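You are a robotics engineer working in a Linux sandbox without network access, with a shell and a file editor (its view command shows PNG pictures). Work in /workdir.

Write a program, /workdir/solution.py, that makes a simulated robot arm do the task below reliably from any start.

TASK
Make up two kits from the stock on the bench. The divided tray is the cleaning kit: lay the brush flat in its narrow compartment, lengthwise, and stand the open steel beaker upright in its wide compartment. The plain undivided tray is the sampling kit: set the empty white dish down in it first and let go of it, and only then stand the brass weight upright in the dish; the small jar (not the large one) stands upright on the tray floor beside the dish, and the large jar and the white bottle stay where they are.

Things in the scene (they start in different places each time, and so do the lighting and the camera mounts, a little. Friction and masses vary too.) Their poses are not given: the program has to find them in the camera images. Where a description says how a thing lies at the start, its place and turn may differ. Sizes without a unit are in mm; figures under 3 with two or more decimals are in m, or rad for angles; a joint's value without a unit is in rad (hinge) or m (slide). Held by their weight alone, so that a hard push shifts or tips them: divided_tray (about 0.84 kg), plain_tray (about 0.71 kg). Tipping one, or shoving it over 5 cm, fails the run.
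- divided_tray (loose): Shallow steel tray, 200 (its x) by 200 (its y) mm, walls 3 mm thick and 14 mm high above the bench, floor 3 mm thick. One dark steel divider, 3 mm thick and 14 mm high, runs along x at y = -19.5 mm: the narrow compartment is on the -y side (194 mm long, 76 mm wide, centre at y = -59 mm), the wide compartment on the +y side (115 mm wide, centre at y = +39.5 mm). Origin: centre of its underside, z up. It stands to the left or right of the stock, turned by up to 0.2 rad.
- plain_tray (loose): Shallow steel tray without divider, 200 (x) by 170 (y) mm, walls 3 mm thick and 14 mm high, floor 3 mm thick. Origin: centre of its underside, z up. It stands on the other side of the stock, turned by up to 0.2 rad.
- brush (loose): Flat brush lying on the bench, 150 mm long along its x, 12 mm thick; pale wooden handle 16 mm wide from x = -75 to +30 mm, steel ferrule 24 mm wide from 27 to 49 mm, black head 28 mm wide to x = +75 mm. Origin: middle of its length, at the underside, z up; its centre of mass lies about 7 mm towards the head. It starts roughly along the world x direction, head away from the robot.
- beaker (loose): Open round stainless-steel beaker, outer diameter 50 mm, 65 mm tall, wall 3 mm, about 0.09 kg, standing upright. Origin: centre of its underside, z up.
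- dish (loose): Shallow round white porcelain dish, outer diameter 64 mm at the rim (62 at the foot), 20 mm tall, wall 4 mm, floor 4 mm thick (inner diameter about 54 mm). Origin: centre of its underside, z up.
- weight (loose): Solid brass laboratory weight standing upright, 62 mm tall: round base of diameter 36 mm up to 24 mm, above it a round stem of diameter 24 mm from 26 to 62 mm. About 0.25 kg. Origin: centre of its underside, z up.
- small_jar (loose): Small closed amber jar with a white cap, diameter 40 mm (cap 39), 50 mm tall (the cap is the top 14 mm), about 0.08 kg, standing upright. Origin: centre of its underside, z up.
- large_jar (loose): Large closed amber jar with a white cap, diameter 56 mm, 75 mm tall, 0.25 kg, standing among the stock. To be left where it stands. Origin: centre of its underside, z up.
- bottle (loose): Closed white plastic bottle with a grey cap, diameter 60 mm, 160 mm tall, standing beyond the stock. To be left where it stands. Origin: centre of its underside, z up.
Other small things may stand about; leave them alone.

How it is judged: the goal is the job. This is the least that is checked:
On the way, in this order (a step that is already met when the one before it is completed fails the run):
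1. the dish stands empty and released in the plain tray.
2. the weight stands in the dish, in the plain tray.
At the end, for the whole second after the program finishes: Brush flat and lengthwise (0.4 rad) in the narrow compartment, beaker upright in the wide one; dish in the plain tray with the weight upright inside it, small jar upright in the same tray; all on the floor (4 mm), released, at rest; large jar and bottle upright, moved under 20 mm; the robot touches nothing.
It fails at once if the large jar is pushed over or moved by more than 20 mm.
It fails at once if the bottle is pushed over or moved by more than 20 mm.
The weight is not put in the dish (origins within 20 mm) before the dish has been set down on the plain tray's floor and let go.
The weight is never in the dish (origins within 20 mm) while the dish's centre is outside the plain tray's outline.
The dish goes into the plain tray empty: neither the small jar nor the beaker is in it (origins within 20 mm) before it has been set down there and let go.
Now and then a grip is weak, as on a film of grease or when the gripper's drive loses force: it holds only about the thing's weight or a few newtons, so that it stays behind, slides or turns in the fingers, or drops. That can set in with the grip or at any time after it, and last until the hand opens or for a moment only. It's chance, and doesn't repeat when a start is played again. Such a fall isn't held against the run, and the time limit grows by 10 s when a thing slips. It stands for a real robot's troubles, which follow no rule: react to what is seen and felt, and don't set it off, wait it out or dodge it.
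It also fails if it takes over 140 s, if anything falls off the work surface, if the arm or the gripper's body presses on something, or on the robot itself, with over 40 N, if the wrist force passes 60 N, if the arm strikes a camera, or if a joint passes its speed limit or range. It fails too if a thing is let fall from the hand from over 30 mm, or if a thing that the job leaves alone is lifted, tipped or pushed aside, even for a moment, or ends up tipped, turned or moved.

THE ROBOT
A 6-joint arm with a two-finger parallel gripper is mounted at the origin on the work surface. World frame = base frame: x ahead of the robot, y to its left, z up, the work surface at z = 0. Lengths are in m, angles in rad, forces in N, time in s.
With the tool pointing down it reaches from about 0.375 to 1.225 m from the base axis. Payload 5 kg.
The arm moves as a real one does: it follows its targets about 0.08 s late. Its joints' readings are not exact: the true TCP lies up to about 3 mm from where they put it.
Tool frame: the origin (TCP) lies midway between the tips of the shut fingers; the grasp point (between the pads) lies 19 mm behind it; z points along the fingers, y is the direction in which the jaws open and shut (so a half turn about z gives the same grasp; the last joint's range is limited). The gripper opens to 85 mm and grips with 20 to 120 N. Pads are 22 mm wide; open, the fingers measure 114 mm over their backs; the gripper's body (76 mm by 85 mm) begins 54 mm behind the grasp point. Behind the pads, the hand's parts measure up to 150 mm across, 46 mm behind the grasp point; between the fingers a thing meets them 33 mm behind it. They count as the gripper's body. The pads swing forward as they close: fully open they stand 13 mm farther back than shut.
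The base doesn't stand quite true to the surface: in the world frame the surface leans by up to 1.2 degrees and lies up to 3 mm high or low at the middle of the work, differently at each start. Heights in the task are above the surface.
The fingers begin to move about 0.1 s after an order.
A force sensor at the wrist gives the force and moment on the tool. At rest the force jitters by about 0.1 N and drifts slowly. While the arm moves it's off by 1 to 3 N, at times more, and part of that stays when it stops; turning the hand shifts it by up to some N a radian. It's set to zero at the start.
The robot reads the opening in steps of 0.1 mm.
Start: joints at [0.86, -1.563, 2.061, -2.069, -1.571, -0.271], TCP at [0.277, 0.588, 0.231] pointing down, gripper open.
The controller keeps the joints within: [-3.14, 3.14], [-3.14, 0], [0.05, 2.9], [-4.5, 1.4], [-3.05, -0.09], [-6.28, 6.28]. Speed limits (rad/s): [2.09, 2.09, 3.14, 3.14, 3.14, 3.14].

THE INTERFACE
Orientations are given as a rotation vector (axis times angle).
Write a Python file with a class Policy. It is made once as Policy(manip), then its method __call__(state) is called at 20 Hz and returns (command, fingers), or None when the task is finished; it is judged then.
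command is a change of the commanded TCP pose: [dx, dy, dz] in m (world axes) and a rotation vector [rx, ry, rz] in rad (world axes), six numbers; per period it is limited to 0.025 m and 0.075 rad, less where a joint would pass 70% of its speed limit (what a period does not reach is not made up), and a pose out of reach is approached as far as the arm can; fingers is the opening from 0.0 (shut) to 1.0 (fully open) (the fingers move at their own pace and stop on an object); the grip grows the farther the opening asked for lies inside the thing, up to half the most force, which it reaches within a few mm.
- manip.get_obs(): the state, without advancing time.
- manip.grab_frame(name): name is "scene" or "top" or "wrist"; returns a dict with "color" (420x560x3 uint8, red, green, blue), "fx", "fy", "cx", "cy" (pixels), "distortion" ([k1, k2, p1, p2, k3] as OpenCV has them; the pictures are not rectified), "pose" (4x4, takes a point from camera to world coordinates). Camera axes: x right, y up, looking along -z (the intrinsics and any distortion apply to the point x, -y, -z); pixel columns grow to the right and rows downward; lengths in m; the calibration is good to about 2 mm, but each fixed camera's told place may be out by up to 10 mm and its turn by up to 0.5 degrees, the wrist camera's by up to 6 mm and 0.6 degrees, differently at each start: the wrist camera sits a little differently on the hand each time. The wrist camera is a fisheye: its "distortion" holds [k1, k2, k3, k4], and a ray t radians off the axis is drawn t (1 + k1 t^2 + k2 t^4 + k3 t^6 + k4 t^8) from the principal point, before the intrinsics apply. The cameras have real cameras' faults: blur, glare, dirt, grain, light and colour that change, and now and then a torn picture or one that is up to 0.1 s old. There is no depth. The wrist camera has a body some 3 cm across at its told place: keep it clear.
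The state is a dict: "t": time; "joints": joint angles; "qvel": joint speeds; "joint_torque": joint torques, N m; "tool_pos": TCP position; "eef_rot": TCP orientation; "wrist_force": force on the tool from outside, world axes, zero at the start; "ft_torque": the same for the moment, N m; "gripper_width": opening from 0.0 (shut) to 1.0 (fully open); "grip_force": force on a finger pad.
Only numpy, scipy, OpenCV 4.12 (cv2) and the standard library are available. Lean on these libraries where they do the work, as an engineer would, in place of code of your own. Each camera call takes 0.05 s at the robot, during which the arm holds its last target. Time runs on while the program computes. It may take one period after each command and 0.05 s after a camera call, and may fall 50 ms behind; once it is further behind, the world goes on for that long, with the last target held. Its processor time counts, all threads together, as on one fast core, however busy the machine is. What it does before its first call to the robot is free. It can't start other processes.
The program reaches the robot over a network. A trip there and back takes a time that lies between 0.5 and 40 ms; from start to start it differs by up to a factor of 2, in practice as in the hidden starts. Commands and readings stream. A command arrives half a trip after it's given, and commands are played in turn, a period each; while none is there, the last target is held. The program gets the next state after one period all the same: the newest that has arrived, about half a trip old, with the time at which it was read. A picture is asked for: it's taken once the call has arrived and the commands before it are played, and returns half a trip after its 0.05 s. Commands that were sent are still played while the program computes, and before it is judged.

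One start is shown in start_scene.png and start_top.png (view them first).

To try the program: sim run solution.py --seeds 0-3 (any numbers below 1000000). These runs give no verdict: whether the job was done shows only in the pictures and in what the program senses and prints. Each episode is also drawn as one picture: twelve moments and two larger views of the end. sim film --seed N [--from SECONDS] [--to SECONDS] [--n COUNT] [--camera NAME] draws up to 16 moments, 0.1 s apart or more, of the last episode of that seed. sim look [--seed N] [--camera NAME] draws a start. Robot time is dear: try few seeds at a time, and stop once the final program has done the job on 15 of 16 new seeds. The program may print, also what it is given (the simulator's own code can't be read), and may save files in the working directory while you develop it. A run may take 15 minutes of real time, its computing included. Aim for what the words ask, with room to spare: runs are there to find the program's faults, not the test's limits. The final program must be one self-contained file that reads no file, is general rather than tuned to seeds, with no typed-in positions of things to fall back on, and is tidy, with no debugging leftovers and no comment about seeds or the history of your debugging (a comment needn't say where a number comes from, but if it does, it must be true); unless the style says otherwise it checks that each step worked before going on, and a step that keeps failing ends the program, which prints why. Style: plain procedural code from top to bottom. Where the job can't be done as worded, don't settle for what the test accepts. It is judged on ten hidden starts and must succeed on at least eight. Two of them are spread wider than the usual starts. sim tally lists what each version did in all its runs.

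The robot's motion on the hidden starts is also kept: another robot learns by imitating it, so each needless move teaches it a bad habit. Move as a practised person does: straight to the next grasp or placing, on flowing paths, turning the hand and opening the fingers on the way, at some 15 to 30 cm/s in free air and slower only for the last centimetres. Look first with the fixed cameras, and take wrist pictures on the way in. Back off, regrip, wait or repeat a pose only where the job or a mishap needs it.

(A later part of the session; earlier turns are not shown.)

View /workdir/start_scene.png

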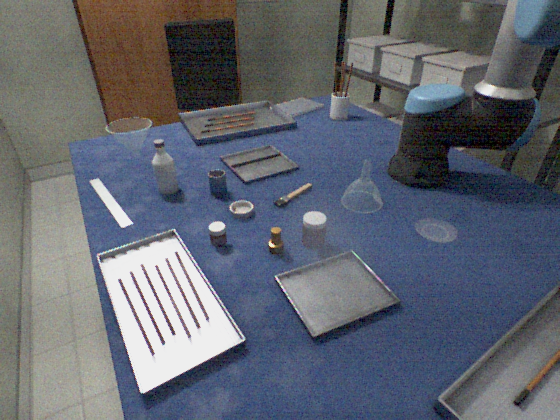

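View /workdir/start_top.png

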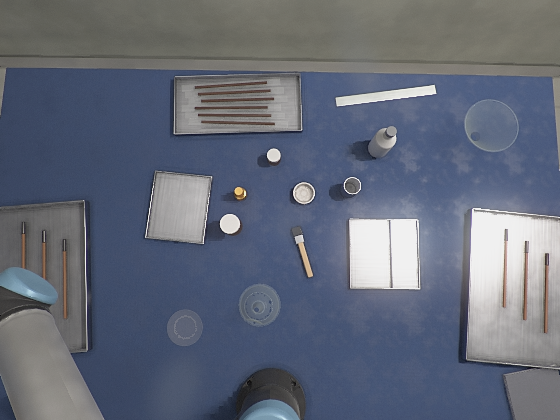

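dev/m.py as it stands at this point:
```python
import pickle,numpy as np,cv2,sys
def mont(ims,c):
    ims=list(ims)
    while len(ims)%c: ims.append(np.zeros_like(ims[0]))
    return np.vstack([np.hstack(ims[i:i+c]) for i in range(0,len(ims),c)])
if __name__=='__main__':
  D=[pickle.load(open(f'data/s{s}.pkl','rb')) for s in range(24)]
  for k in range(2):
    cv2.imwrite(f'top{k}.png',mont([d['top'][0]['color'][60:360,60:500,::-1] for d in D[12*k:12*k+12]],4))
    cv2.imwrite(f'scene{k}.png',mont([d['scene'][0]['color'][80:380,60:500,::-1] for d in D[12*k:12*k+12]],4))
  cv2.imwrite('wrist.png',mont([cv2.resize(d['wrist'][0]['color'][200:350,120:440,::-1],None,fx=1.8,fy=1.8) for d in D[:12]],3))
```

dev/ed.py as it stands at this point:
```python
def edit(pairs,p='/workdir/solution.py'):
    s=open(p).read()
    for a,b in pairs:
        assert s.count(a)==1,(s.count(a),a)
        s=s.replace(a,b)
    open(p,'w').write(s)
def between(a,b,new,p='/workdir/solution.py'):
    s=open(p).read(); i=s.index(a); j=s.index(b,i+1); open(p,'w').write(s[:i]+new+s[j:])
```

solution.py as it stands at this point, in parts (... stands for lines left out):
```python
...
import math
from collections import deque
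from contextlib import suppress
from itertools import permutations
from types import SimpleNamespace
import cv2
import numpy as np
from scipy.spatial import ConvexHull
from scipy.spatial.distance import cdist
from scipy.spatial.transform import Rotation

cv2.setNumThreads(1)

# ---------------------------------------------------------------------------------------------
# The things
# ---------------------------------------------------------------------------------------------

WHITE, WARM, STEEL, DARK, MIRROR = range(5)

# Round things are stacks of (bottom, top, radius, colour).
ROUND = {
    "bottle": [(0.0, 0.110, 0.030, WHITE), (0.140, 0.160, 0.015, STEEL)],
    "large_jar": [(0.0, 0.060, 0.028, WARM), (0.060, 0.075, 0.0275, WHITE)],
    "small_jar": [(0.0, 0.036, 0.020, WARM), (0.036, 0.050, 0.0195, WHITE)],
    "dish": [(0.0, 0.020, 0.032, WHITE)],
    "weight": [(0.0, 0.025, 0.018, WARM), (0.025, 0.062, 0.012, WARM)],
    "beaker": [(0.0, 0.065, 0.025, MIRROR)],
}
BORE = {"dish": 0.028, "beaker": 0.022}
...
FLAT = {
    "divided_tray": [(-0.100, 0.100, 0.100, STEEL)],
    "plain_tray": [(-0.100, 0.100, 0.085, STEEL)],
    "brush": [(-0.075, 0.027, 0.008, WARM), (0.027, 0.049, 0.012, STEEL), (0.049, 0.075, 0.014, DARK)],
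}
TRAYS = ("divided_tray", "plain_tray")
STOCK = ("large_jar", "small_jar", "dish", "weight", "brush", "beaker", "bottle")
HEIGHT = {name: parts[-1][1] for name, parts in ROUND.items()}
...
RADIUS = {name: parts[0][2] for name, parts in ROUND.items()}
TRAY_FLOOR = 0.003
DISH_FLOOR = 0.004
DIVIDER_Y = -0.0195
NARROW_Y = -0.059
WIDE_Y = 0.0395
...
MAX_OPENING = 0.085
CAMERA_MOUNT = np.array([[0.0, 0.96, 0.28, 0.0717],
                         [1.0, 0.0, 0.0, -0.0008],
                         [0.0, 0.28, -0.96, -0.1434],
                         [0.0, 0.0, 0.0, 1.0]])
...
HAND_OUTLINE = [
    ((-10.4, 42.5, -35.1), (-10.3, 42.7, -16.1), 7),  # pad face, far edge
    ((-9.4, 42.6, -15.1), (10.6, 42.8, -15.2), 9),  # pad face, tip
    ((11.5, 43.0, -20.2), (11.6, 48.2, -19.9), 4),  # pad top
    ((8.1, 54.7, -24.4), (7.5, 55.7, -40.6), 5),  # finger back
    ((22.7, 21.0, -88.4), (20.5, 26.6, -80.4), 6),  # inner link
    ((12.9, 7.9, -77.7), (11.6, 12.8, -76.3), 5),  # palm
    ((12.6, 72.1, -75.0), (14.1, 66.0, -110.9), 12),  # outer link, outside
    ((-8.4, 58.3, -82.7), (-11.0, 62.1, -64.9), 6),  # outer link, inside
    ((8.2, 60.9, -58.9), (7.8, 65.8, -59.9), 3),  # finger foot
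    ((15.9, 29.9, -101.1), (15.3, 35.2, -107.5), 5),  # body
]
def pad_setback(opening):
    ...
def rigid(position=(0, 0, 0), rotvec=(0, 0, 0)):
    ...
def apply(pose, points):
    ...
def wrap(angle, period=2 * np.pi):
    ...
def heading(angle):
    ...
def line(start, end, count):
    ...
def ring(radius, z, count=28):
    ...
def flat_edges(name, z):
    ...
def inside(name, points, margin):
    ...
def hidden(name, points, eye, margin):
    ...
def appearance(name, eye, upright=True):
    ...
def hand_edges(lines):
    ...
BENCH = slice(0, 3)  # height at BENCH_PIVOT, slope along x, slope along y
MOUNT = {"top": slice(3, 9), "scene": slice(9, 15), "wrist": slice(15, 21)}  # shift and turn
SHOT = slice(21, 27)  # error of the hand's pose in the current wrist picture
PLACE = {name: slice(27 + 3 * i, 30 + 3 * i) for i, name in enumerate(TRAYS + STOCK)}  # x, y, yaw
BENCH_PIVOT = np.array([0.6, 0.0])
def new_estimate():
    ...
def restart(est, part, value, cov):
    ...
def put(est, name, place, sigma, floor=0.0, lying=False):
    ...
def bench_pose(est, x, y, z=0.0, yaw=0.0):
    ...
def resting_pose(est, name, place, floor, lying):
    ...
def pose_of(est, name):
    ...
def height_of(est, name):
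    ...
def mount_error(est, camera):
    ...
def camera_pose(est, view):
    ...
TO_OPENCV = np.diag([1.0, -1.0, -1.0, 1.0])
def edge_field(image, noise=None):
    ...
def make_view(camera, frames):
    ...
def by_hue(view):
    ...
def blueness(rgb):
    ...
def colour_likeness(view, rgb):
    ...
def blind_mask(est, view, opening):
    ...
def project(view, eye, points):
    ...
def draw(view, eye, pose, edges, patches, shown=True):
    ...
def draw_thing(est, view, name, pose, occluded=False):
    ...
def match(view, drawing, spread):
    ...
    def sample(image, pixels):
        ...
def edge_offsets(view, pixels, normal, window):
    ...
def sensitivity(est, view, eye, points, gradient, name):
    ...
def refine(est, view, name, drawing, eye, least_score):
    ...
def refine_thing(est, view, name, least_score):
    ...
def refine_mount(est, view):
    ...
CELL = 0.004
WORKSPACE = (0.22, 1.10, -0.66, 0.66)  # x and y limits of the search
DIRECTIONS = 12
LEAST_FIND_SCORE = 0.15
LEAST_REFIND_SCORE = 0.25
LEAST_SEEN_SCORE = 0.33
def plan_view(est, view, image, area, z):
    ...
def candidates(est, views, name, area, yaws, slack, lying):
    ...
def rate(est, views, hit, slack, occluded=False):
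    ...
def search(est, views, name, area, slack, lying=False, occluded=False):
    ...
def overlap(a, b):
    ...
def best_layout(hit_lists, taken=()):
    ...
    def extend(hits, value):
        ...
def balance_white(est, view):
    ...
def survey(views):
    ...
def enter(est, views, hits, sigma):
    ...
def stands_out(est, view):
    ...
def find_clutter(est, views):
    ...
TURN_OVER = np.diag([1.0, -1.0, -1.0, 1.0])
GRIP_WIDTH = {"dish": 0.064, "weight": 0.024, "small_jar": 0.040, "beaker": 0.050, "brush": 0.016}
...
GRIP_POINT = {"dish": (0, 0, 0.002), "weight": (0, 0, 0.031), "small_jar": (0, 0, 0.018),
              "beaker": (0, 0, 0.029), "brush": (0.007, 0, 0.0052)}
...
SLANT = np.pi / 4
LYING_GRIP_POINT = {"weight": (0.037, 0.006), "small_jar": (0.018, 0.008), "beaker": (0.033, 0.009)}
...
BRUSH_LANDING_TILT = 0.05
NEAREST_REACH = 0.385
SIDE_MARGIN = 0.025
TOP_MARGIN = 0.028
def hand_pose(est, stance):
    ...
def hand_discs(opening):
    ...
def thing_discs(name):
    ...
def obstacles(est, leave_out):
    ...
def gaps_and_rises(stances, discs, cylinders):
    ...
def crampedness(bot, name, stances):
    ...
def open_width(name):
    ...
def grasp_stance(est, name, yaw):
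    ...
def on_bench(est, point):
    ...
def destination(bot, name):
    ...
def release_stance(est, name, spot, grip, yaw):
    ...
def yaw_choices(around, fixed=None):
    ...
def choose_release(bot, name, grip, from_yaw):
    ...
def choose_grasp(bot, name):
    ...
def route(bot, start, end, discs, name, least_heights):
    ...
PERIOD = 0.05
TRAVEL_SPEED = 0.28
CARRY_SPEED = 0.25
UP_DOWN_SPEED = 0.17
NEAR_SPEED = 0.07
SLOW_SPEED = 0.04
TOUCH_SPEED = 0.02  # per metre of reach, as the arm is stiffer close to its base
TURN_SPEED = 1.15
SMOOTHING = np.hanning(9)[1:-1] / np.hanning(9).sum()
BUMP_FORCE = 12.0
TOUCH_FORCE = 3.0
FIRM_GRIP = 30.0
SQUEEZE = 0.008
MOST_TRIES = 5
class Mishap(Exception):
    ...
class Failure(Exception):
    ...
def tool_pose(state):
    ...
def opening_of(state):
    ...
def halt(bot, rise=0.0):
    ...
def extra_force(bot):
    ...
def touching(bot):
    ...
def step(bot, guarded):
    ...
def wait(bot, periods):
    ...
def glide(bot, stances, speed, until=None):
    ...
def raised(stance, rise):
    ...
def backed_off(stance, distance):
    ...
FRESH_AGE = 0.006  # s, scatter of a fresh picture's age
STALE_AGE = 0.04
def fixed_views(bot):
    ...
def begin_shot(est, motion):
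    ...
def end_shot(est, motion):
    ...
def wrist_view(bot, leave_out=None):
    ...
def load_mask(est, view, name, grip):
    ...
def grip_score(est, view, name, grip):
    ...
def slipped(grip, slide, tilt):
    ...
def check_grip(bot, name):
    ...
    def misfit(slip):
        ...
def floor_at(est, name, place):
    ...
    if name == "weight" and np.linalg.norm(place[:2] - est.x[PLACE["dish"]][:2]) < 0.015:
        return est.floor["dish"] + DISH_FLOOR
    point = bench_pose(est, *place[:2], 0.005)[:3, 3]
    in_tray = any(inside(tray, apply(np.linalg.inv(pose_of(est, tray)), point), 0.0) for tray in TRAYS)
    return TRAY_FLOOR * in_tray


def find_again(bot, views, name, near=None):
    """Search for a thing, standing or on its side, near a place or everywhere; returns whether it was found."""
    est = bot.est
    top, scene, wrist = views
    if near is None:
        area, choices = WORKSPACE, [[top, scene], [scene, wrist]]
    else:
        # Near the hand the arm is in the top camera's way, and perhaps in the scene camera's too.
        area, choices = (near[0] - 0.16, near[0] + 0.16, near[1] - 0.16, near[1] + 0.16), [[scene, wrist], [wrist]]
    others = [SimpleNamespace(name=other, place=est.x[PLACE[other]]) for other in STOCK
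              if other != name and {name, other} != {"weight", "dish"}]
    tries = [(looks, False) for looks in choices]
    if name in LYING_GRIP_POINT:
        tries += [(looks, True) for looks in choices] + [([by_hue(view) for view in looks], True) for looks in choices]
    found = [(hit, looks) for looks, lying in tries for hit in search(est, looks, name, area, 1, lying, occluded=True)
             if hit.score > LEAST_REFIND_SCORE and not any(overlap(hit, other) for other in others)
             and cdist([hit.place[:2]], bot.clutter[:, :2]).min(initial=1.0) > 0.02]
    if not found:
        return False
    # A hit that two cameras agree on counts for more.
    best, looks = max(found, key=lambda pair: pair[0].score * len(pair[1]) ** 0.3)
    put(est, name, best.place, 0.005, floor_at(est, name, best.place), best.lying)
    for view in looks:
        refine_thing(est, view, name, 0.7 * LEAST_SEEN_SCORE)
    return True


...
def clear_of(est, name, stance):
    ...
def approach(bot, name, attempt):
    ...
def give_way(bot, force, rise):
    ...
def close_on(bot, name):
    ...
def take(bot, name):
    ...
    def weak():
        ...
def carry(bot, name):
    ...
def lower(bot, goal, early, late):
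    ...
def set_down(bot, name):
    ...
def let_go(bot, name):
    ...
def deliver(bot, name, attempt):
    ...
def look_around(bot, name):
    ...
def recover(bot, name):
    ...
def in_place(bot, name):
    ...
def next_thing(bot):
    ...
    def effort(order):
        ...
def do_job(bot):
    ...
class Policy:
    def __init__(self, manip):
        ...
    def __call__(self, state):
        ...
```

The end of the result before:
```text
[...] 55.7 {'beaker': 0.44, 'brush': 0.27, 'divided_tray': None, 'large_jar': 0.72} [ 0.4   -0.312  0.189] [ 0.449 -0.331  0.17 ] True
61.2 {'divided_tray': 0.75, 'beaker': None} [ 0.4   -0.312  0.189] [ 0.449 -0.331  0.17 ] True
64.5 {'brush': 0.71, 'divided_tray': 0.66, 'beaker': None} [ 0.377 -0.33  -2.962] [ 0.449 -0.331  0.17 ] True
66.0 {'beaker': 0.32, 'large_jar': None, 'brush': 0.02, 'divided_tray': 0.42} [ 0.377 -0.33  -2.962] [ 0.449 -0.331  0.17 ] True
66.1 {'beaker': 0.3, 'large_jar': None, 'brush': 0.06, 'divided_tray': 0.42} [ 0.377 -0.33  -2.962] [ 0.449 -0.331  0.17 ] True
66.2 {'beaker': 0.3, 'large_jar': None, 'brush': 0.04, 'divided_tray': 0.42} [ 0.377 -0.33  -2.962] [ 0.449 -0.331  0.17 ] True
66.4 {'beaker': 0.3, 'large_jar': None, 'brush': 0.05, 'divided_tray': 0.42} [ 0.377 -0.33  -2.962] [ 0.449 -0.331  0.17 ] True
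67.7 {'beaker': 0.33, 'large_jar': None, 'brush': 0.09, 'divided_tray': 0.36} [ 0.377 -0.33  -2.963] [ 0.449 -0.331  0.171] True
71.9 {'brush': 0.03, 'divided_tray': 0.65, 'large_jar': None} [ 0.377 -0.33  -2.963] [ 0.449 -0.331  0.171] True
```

```bash
cd /workdir/dev && cat t6.py; python3 - <<'EOF'
import pickle,numpy as np,cv2
from m import mont
d=pickle.load(open('data/r35.pkl','rb'))
ims=[]
for n,t,f in d['frames']:
    if n=='wrist' and round(t,1) in (39.6,40.7,42.2,43.4,55.7,67.7):
        ims.append(cv2.resize(f['color'][100:320,150:410,::-1],None,fx=2,fy=2,interpolation=cv2.INTER_CUBIC))
cv2.imwrite('a.png',mont(ims,3))
EOF
```

View /workdir/dev/a.png

```text
import sys;sys.path.insert(0,'..')
import pickle,numpy as np,cv2,time
import solution as V
from t1 import overlay
np.set_printoptions(precision=3,suppress=True,linewidth=200)
def load(s,t0):
    d=pickle.load(open(f'data/r{s}.pkl','rb'))
    t=[f[1] for f in d['frames'] if f[0]=='scene' and f[1]>float(t0)][0]
    views=[V.make_view(n,[f[2] for f in d['frames'] if f[0]==n and f[1]==t]) for n in('top','scene','wrist')]
    vs=[v for v in d['vs'] if v['t']==t][0]
    est=V.new_estimate(); est.cov*=.01; est.x=vs['est']['x'].copy(); est.floor=dict(vs['est']['floor']); est.lying=dict(vs['est']['lying'])
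    views[2].blind=V.blind_mask(est,views[2],vs['opening'])
    p=[l[0]['tool_pos'] for l in d['log'] if l[0]['t']==t][0]
    return est,views,p,vs['args'][0]
if __name__=='__main__':
  for s,t0 in((13,20),(14,30)):
    est,views,p,name=load(s,t0); area=(p[0]-.16,p[0]+.16,p[1]-.16,p[1]+.16)
    for vv in (views[1:],views[2:]):
      for h in (0,0.012):
        est.x[0]+=h
        print(s,len(vv),h,[(x.place,round(float(x.score),2)) for x in V.search(est,vv,name,area,1)[:3]]); est.x[0]-=h
```

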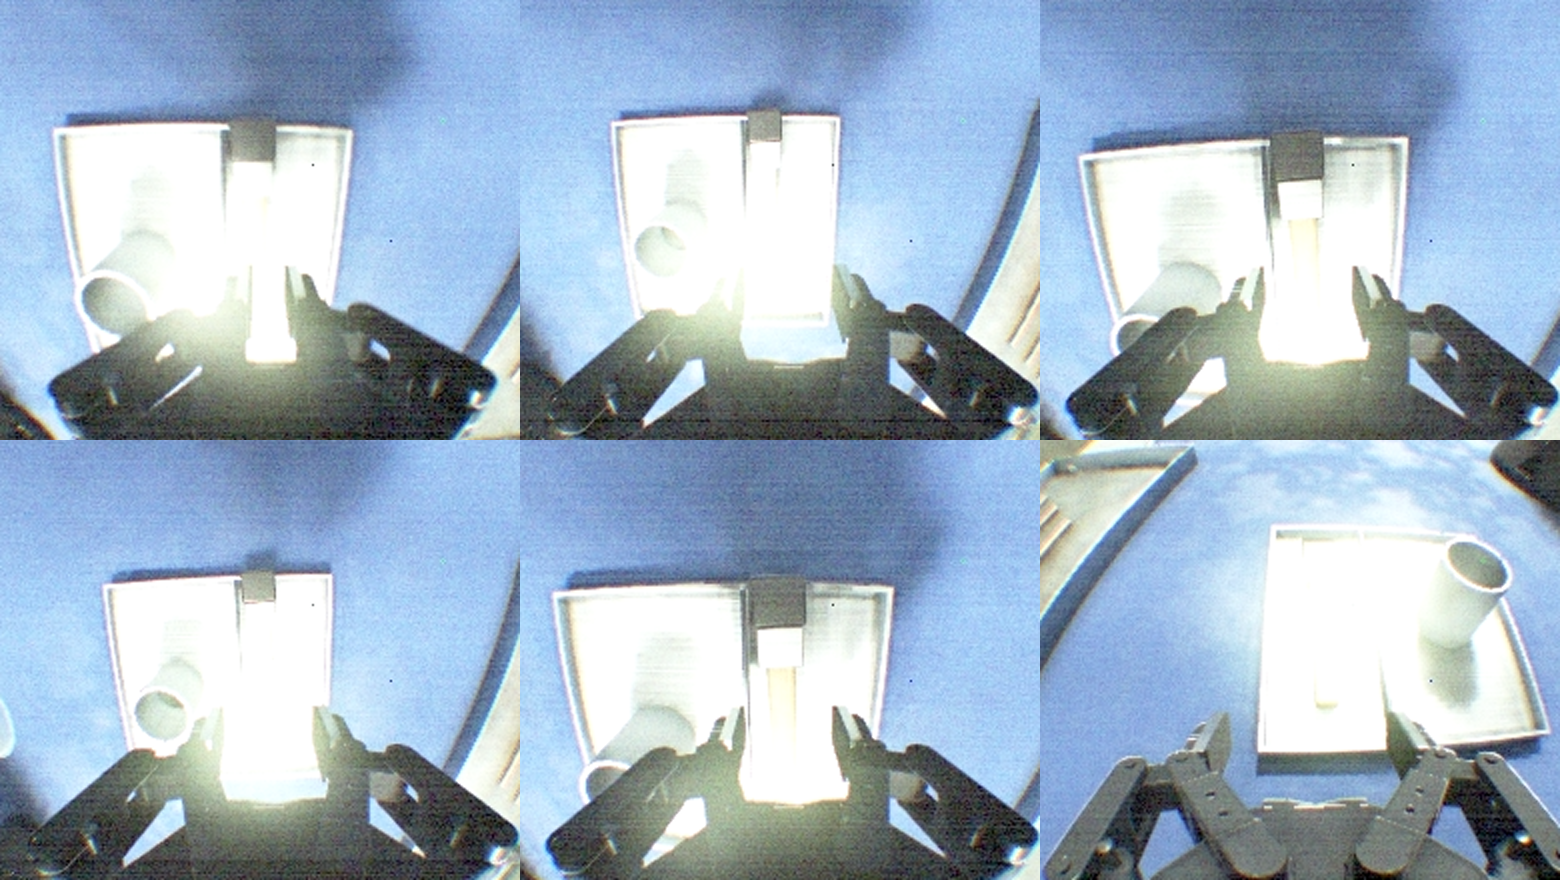

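```bash
cd /workdir/dev && cat > t10.py <<'EOF'
from t6 import *
from types import SimpleNamespace as N
def show(est,views,name,p):
    top,scene,wrist=views
    area=(p[0]-.16,p[0]+.16,p[1]-.16,p[1]+.16)
    for lab,ar,looks in(('sw',area,[scene,wrist]),('w',area,[wrist]),('s',area,[scene]),('TS',V.WORKSPACE,[top,scene]),('SW',V.WORKSPACE,[scene,wrist])):
        for ly,hue in((0,0),(1,0),(1,1)) if name in V.LYING_GRIP_POINT else ((0,0),):
            lk=[V.by_hue(v) for v in looks] if hue else looks
            print('  ',name,lab,ly,hue,[(h.place.round(3).tolist(),round(float(h.score),2)) for h in V.search(est,lk,name,ar,1,bool(ly),True)[:3]])
if __name__=='__main__':
  for a in sys.argv[1:]:
    s,t0,*o=a.split(':'); est,views,p,name=load(s,t0); print(a,p)
    if o: name=o[0]; p=est.x[V.PLACE[name]]
    show(est,views,name,p)
    if o:
        for v in views:
            x,c=est.x.copy(),est.cov.copy(); print(v.camera,V.refine_thing(est,v,name,1.0))
EOF
python3 t10.py 35:40 35:43 35:51 35:40:beaker; ls data/r*.pkl
```

```text
35:40 [ 0.391 -0.326  0.132]
   brush sw 0 0 [([0.407, -0.31, 0.158], 0.32), ([0.267, -0.23, 1.658], 0.22), ([0.455, -0.234, -1.442], 0.22)]
   brush w 0 0 [([0.455, -0.234, -1.442], 0.22), ([0.459, -0.282, -1.442], 0.17), ([0.459, -0.262, -1.442], 0.13)]
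   brush s 0 0 [([0.391, -0.318, 0.158], 0.6), ([0.363, -0.322, -3.042], 0.58), ([0.415, -0.314, 0.158], 0.44)]
   brush TS 0 0 [([0.796, 0.216, 1.558], 0.3), ([0.812, 0.092, -1.542], 0.26), ([0.86, 0.156, 1.558], 0.24)]
   brush SW 0 0 [([0.796, 0.008, -1.542], 0.32), ([0.796, 0.22, 1.558], 0.3), ([0.8, 0.192, 1.558], 0.28)]
35:43 [ 0.405 -0.31   0.132]
   brush sw 0 0 [([0.453, -0.234, -1.442], 0.22), ([0.329, -0.366, -2.942], 0.19), ([0.401, -0.17, 0.158], 0.18)]
   brush w 0 0 [([0.465, -0.262, -1.542], 0.15), ([0.405, -0.182, 0.058], 0.12), ([0.361, -0.178, -2.842], 0.11)]
   brush s 0 0 [([0.413, -0.314, 0.158], 0.59), ([0.393, -0.318, 0.158], 0.59), ([0.361, -0.326, -3.042], 0.41)]
   brush TS 0 0 [([0.8, 0.216, 1.558], 0.32), ([0.8, 0.236, 1.558], 0.31), ([0.812, 0.088, -1.542], 0.26)]
   brush SW 0 0 [([0.848, -0.068, -3.142], 0.31), ([0.8, 0.196, 1.558], 0.3), ([0.884, -0.068, 0.058], 0.29)]
35:51 [0.915 0.235 0.134]
   brush sw 0 0 [([0.855, 0.175, -1.542], 0.46), ([0.795, 0.155, -1.542], 0.39), ([0.811, 0.159, -1.642], 0.39)]
   brush w 0 0 [([0.795, 0.159, -1.542], 0.54), ([0.779, 0.175, -1.542], 0.32), ([0.795, 0.207, 1.558], 0.21)]
   brush s 0 0 [([0.795, 0.199, 1.558], 0.29), ([0.795, 0.219, 1.558], 0.28), ([0.779, 0.147, 1.558], 0.26)]
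   brush TS 0 0 [([0.396, -0.316, 0.158], 0.48), ([0.36, -0.324, -2.942], 0.36), ([0.336, 0.532, -3.042], 0.26)]
   brush SW 0 0 [([0.4, -0.172, 0.158], 0.27), ([0.796, 0.204, 1.558], 0.25), ([0.908, 0.128, -1.442], 0.24)]
35:40:beaker [ 0.391 -0.326  0.132]
   beaker sw 0 0 [([0.356, -0.234, 0.0], 0.19), ([0.44, -0.21, 0.0], 0.16), ([0.44, -0.258, 0.0], 0.14)]
   beaker sw 1 0 [([0.448, -0.246, -1.442], 0.29), ([0.42, -0.306, 0.158], 0.28), ([0.44, -0.206, -1.442], 0.26)]
   beaker sw 1 1 [([0.456, -0.31, -1.442], 0.23), ([0.44, -0.206, 1.758], 0.22), ([0.448, -0.242, -1.442], 0.2)]
   beaker w 0 0 [([0.436, -0.222, 0.0], 0.19), ([0.452, -0.326, 0.0], 0.18), ([0.44, -0.258, 0.0], 0.18)]
   beaker w 1 0 [([0.448, -0.334, 0.058], 0.37), ([0.452, -0.31, 1.758], 0.36), ([0.44, -0.246, 1.758], 0.35)]
   beaker w 1 1 [([0.448, -0.334, 0.158], 0.4), ([0.436, -0.206, 1.758], 0.26), ([0.444, -0.25, -1.442], 0.22)]
   beaker s 0 0 [([0.356, -0.246, 0.0], 0.29), ([0.36, -0.23, 0.0], 0.29), ([0.464, -0.13, 0.0], 0.2)]
   beaker s 1 0 [([0.376, -0.314, -2.942], 0.36), ([0.428, -0.146, -3.142], 0.34), ([0.4, -0.278, -2.942], 0.31)]
   beaker s 1 1 [([0.312, -0.182, 0.258], 0.2), ([0.448, -0.206, 1.758], 0.19), ([0.344, -0.262, -2.342], 0.19)]
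   beaker TS 0 0 [([0.36, -0.228, 0.0], 0.41), ([0.36, -0.244, 0.0], 0.4), ([0.38, 0.372, 0.0], 0.25)]
   beaker TS 1 0 [([0.416, 0.58, -3.042], 0.35), ([0.42, -0.304, -2.942], 0.31), ([0.82, 0.06, 1.558], 0.27)]
   beaker TS 1 1 [([0.844, 0.064, 1.558], 0.28), ([0.792, 0.072, -1.542], 0.27), ([0.864, 0.2, 1.558], 0.25)]
   beaker SW 0 0 [([0.696, -0.268, 0.0], 0.2), ([0.356, -0.232, 0.0], 0.18), ([0.772, -0.152, 0.0], 0.16)]
   beaker SW 1 0 [([0.376, 0.336, -1.442], 0.38), ([0.368, 0.428, 1.758], 0.36), ([0.42, -0.192, 0.158], 0.35)]
   beaker SW 1 1 [([0.796, 0.076, -1.542], 0.42), ([0.82, 0.06, 1.558], 0.34), ([0.948, 0.124, -1.542], 0.28)]
top 0.5331738715112979
scene 0.31731643292531
wrist 0.1333962966380701
data/r0.pkl
data/r1.pkl
data/r10.pkl
data/r11.pkl
data/r12.pkl
data/r13.pkl
data/r14.pkl
data/r15.pkl
data/r16.pkl
data/r19.pkl
data/r2.pkl
data/r24.pkl
data/r25.pkl
data/r26.pkl
data/r3.pkl
data/r30.pkl
data/r31.pkl
data/r32.pkl
data/r33.pkl
data/r34.pkl
data/r35.pkl
data/r4.pkl
data/r5.pkl
data/r6.pkl
data/r7.pkl
data/r8.pkl
data/r9.pkl
```

```bash
cd /workdir/dev && python3 - <<'EOF'
import pickle
for s in (13,14,15,16,19,34,35):
    d=pickle.load(open(f'data/r{s}.pkl','rb'))
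    print(s,[(round(t,1),n) for t,f,n in d['ev'] if f=='recover'], sorted({round(t,1) for n,t,f in d['frames'] if n=='scene'}))
EOF
```

```text
13 [(20.8, 'brush'), (26.0, 'weight'), (43.2, 'brush'), (48.4, 'brush'), (54.7, 'brush'), (60.2, 'brush')] [0.0, 21.6, 26.8, 44.5, 49.7, 56.0, 61.5]
14 [(18.7, 'beaker'), (30.7, 'brush')] [0.0, 19.6, 31.6, 47.2]
15 [(12.8, 'beaker'), (24.5, 'brush')] [0.0, 13.7, 25.5, 47.9]
16 [(19.6, 'dish'), (40.1, 'small_jar')] [0.0, 20.5, 41.0, 48.3]
19 [(18.3, 'beaker'), (37.6, 'weight'), (40.7, 'weight'), (51.4, 'weight'), (64.2, 'small_jar')] [0.0, 19.2, 38.4, 42.7, 53.9, 65.0]
34 [(7.2, 'brush'), (35.2, 'small_jar')] [0.0, 8.3, 36.1, 44.1]
35 [(5.9, 'beaker'), (39.7, 'brush'), (42.2, 'brush'), (49.9, 'brush'), (69.7, 'beaker')] [0.0, 6.8, 40.7, 43.4, 51.2, 71.9, 72.9]
```

```bash
cd /workdir/dev && python3 - <<'EOF'
from ed import *
between("def find_again(","# ---------------------------------------------------------------------------------------------\n# Handling one",'''def still_there(est, views, name):
    """Whether any of the cameras shows a thing where it is believed to be."""
    return max(refine_thing(est, view, name, LEAST_SEEN_SCORE) or 0.0 for view in views) > LEAST_SEEN_SCORE


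def find_again(bot, choices, name, near, reach, least_score):
    """Search within reach of a place for a thing, standing or on its side; returns whether it was found.

    Each choice is a list of views that are searched together.
    """
    est = bot.est
    area = np.clip(np.repeat(near[:2], 2) + (-reach, reach) * np.ones((2, 1)).ravel().repeat(1)[0], -9, 9)
    others = [SimpleNamespace(name=other, place=est.x[PLACE[other]]) for other in STOCK
              if other != name and {name, other} != {"weight", "dish"}]
    tries = [(looks, False) for looks in choices]
    if name in LYING_GRIP_POINT:
        tries += [(looks, True) for looks in choices] + [([by_hue(view) for view in looks], True) for looks in choices]

    def belief(hit, looks):
        # A hit counts for more if two cameras agree on it, and for less the farther off it is.
        return hit.score * len(looks) ** 0.3 / (1 + (math.dist(hit.place[:2], near[:2]) / 0.35) ** 2)

    found = [(hit, looks) for looks, lying in tries for hit in search(est, looks, name, area, 1, lying, occluded=True)
             if belief(hit, looks) > least_score and not any(overlap(hit, other) for other in others)
             and cdist([hit.place[:2]], bot.clutter[:, :2]).min(initial=1.0) > 0.02]
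    if not found:
        return False
    best, looks = max(found, key=lambda pair: belief(*pair))
    put(est, name, best.place, 0.005, floor_at(est, name, best.place), best.lying)
    for view in looks:
        refine_thing(est, view, name, 0.7 * LEAST_SEEN_SCORE)
    return True


'''.replace("np.clip(np.repeat(near[:2], 2) + (-reach, reach) * np.ones((2, 1)).ravel().repeat(1)[0], -9, 9)","near[0] - reach, near[0] + reach, near[1] - reach, near[1] + reach"))
EOF
cat > t11.py <<'EOF'
from t6 import *
from types import SimpleNamespace as N
from m import mont
import inspect
src=inspect.getsource(V.find_again).replace("    if not found:","    print('     ',[(h.place.round(3).tolist(),h.lying,''.join(v.camera[0] for v in k),round(float(belief(h,k)),2)) for h,k in sorted(found,key=lambda p:-belief(*p))[:4]])\n    if not found:")
exec(src,V.__dict__)
ims=[]
for a in sys.argv[1:]:
    s,t0=a.split(':'); est,views,p,name=load(s,t0); print(a,name,p); t,sc,w=views
    t0=time.process_time()
    V.find_again(N(est=est,clutter=np.zeros((0,4))),[[t,sc],[sc,w],[w]],name,p,.16,.15); print('   ',time.process_time()-t0)
    ims.append(overlay(est,views[2],2.01,(120,300,180,380),V))
cv2.imwrite('a.png',mont(ims,4))
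EOF
python3 t11.py 13:21 13:26 14:19 14:31 15:13 15:25 16:20 16:40 19:19 19:38 19:42 19:64 34:8 34:36 35:6 35:40 35:43
```

View /workdir/dev/a.png

```text
13:21 brush [ 0.4   -0.334  0.13 ]
      [([0.384, -0.306, 2.258], False, 'w', 0.3), ([0.376, -0.214, -3.142], False, 'sw', 0.23), ([0.38, -0.214, -3.142], False, 'ts', 0.22), ([0.416, -0.318, 3.058], False, 'ts', 0.21)]
    0.1404235639999999
13:26 weight [ 0.667 -0.096  0.128]
      [([0.667, -0.132, 0.0], False, 'sw', 0.75), ([0.667, -0.132, 0.0], False, 'w', 0.71), ([0.663, -0.128, -1.942], True, 'sw', 0.28), ([0.663, -0.148, -1.942], True, 'sw', 0.28)]
    0.3146267409999999
14:19 beaker [ 0.563 -0.156  0.132]
      [([0.571, -0.132, 0.0], False, 'w', 0.69), ([0.575, -0.128, 0.0], False, 'sw', 0.5), ([0.599, -0.276, -1.442], True, 'sw', 0.4), ([0.559, -0.256, 0.158], True, 'w', 0.34)]
    0.4549382360000003
14:31 brush [ 0.566 -0.265  0.137]
      [([0.55, -0.273, -0.042], False, 'sw', 0.56), ([0.55, -0.273, -0.042], False, 'w', 0.48), ([0.498, -0.277, -3.142], False, 'sw', 0.44), ([0.502, -0.273, -3.142], False, 'w', 0.37)]
    0.1435946549999998
15:13 beaker [ 0.435 -0.016  0.125]
      [([0.435, -0.04, 0.0], False, 'sw', 0.75), ([0.435, -0.044, 0.0], False, 'w', 0.72), ([0.427, -0.052, -2.142], True, 'sw', 0.37), ([0.435, -0.04, 0.0], False, 'ts', 0.34)]
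    0.2792657169999999
15:25 brush [0.458 0.171 0.129]
      [([0.466, 0.139, 0.058], False, 'sw', 0.78), ([0.466, 0.139, 0.058], False, 'ts', 0.73), ([0.462, 0.139, 0.058], False, 'w', 0.58), ([0.418, 0.135, -3.042], False, 'sw', 0.49)]
    0.16089086200000002
16:20 dish [ 0.48  -0.024  0.132]
      [([0.484, -0.064, 0.0], False, 'w', 0.69), ([0.484, -0.064, 0.0], False, 'sw', 0.53), ([0.488, -0.184, 0.0], False, 'ts', 0.26), ([0.364, -0.18, 0.0], False, 'ts', 0.21)]
    0.0689254159999999
16:40 small_jar [0.439 0.213 0.13 ]
      [([0.451, 0.189, 0.0], False, 'w', 0.78), ([0.451, 0.189, 0.0], False, 'sw', 0.64), ([0.451, 0.189, 0.0], False, 'ts', 0.33), ([0.451, 0.189, -2.342], True, 'ts', 0.16)]
    0.30589459799999963
19:19 beaker [ 0.639 -0.001  0.16 ]
      [([0.791, 0.127, -1.542], True, 'ts', 0.39), ([0.619, -0.037, 1.058], True, 'w', 0.34), ([0.615, -0.045, 1.058], True, 'sw', 0.33), ([0.619, -0.045, 1.058], True, 'sw', 0.33)]
    0.34286622099999997
19:38 weight [ 0.599 -0.121  0.158]
      [([0.595, -0.145, -1.742], True, 'sw', 0.65), ([0.595, -0.145, -1.742], True, 'w', 0.58), ([0.603, -0.117, 0.0], False, 'w', 0.41), ([0.591, -0.145, -1.942], True, 'w', 0.28)]
    0.3463605730000001
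19:42 weight [ 0.59  -0.183  0.132]
      [([0.594, -0.143, -1.742], True, 'sw', 0.64), ([0.598, -0.139, -1.742], True, 'w', 0.57), ([0.598, -0.143, -1.642], True, 'sw', 0.46), ([0.602, -0.123, 0.0], False, 'w', 0.45)]
    0.3771344549999993
19:64 small_jar [ 0.598 -0.121  0.16 ]
      [([0.594, -0.149, -1.842], True, 'w', 0.6), ([0.594, -0.153, -1.842], True, 'ts', 0.23), ([0.59, -0.153, 1.358], True, 'sw', 0.23), ([0.61, -0.037, 0.0], False, 'sw', 0.21)]
    0.3298095160000001
34:8 brush [0.562 0.226 0.127]
      [([0.554, 0.222, 0.158], False, 'sw', 0.71), ([0.554, 0.222, 0.158], False, 'w', 0.53), ([0.554, 0.222, 0.158], False, 'ts', 0.48), ([0.458, 0.202, -1.542], False, 'w', 0.41)]
    0.14100018499999933
34:36 small_jar [ 0.506 -0.167  0.13 ]
      [([0.518, -0.151, 0.0], False, 'w', 0.76), ([0.518, -0.151, 0.0], False, 'sw', 0.74), ([0.514, -0.147, 0.0], False, 'ts', 0.25), ([0.514, -0.147, -2.042], True, 'ts', 0.23)]
    0.3308115670000005
35:6 beaker [0.553 0.018 0.132]
      [([0.565, 0.046, 0.0], False, 'sw', 0.66), ([0.565, 0.046, 0.0], False, 'w', 0.61), ([0.561, 0.042, -2.142], True, 'sw', 0.32), ([0.661, -0.142, 0.0], False, 'sw', 0.3)]
    0.31210212999999953
35:40 brush [ 0.391 -0.326  0.132]
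      [([0.395, -0.314, 0.158], False, 'ts', 0.52), ([0.367, -0.318, -3.042], False, 'ts', 0.45), ([0.419, -0.31, 0.158], False, 'ts', 0.4), ([0.407, -0.31, 0.158], False, 'sw', 0.4)]
    0.14362087499999987
35:43 brush [ 0.405 -0.31   0.132]
      [([0.453, -0.238, -1.442], False, 'ts', 0.28), ([0.453, -0.234, -1.442], False, 'sw', 0.26), ([0.417, -0.31, 0.158], False, 'ts', 0.22), ([0.329, -0.366, -2.942], False, 'sw', 0.22)]
    0.14228941499999959
```

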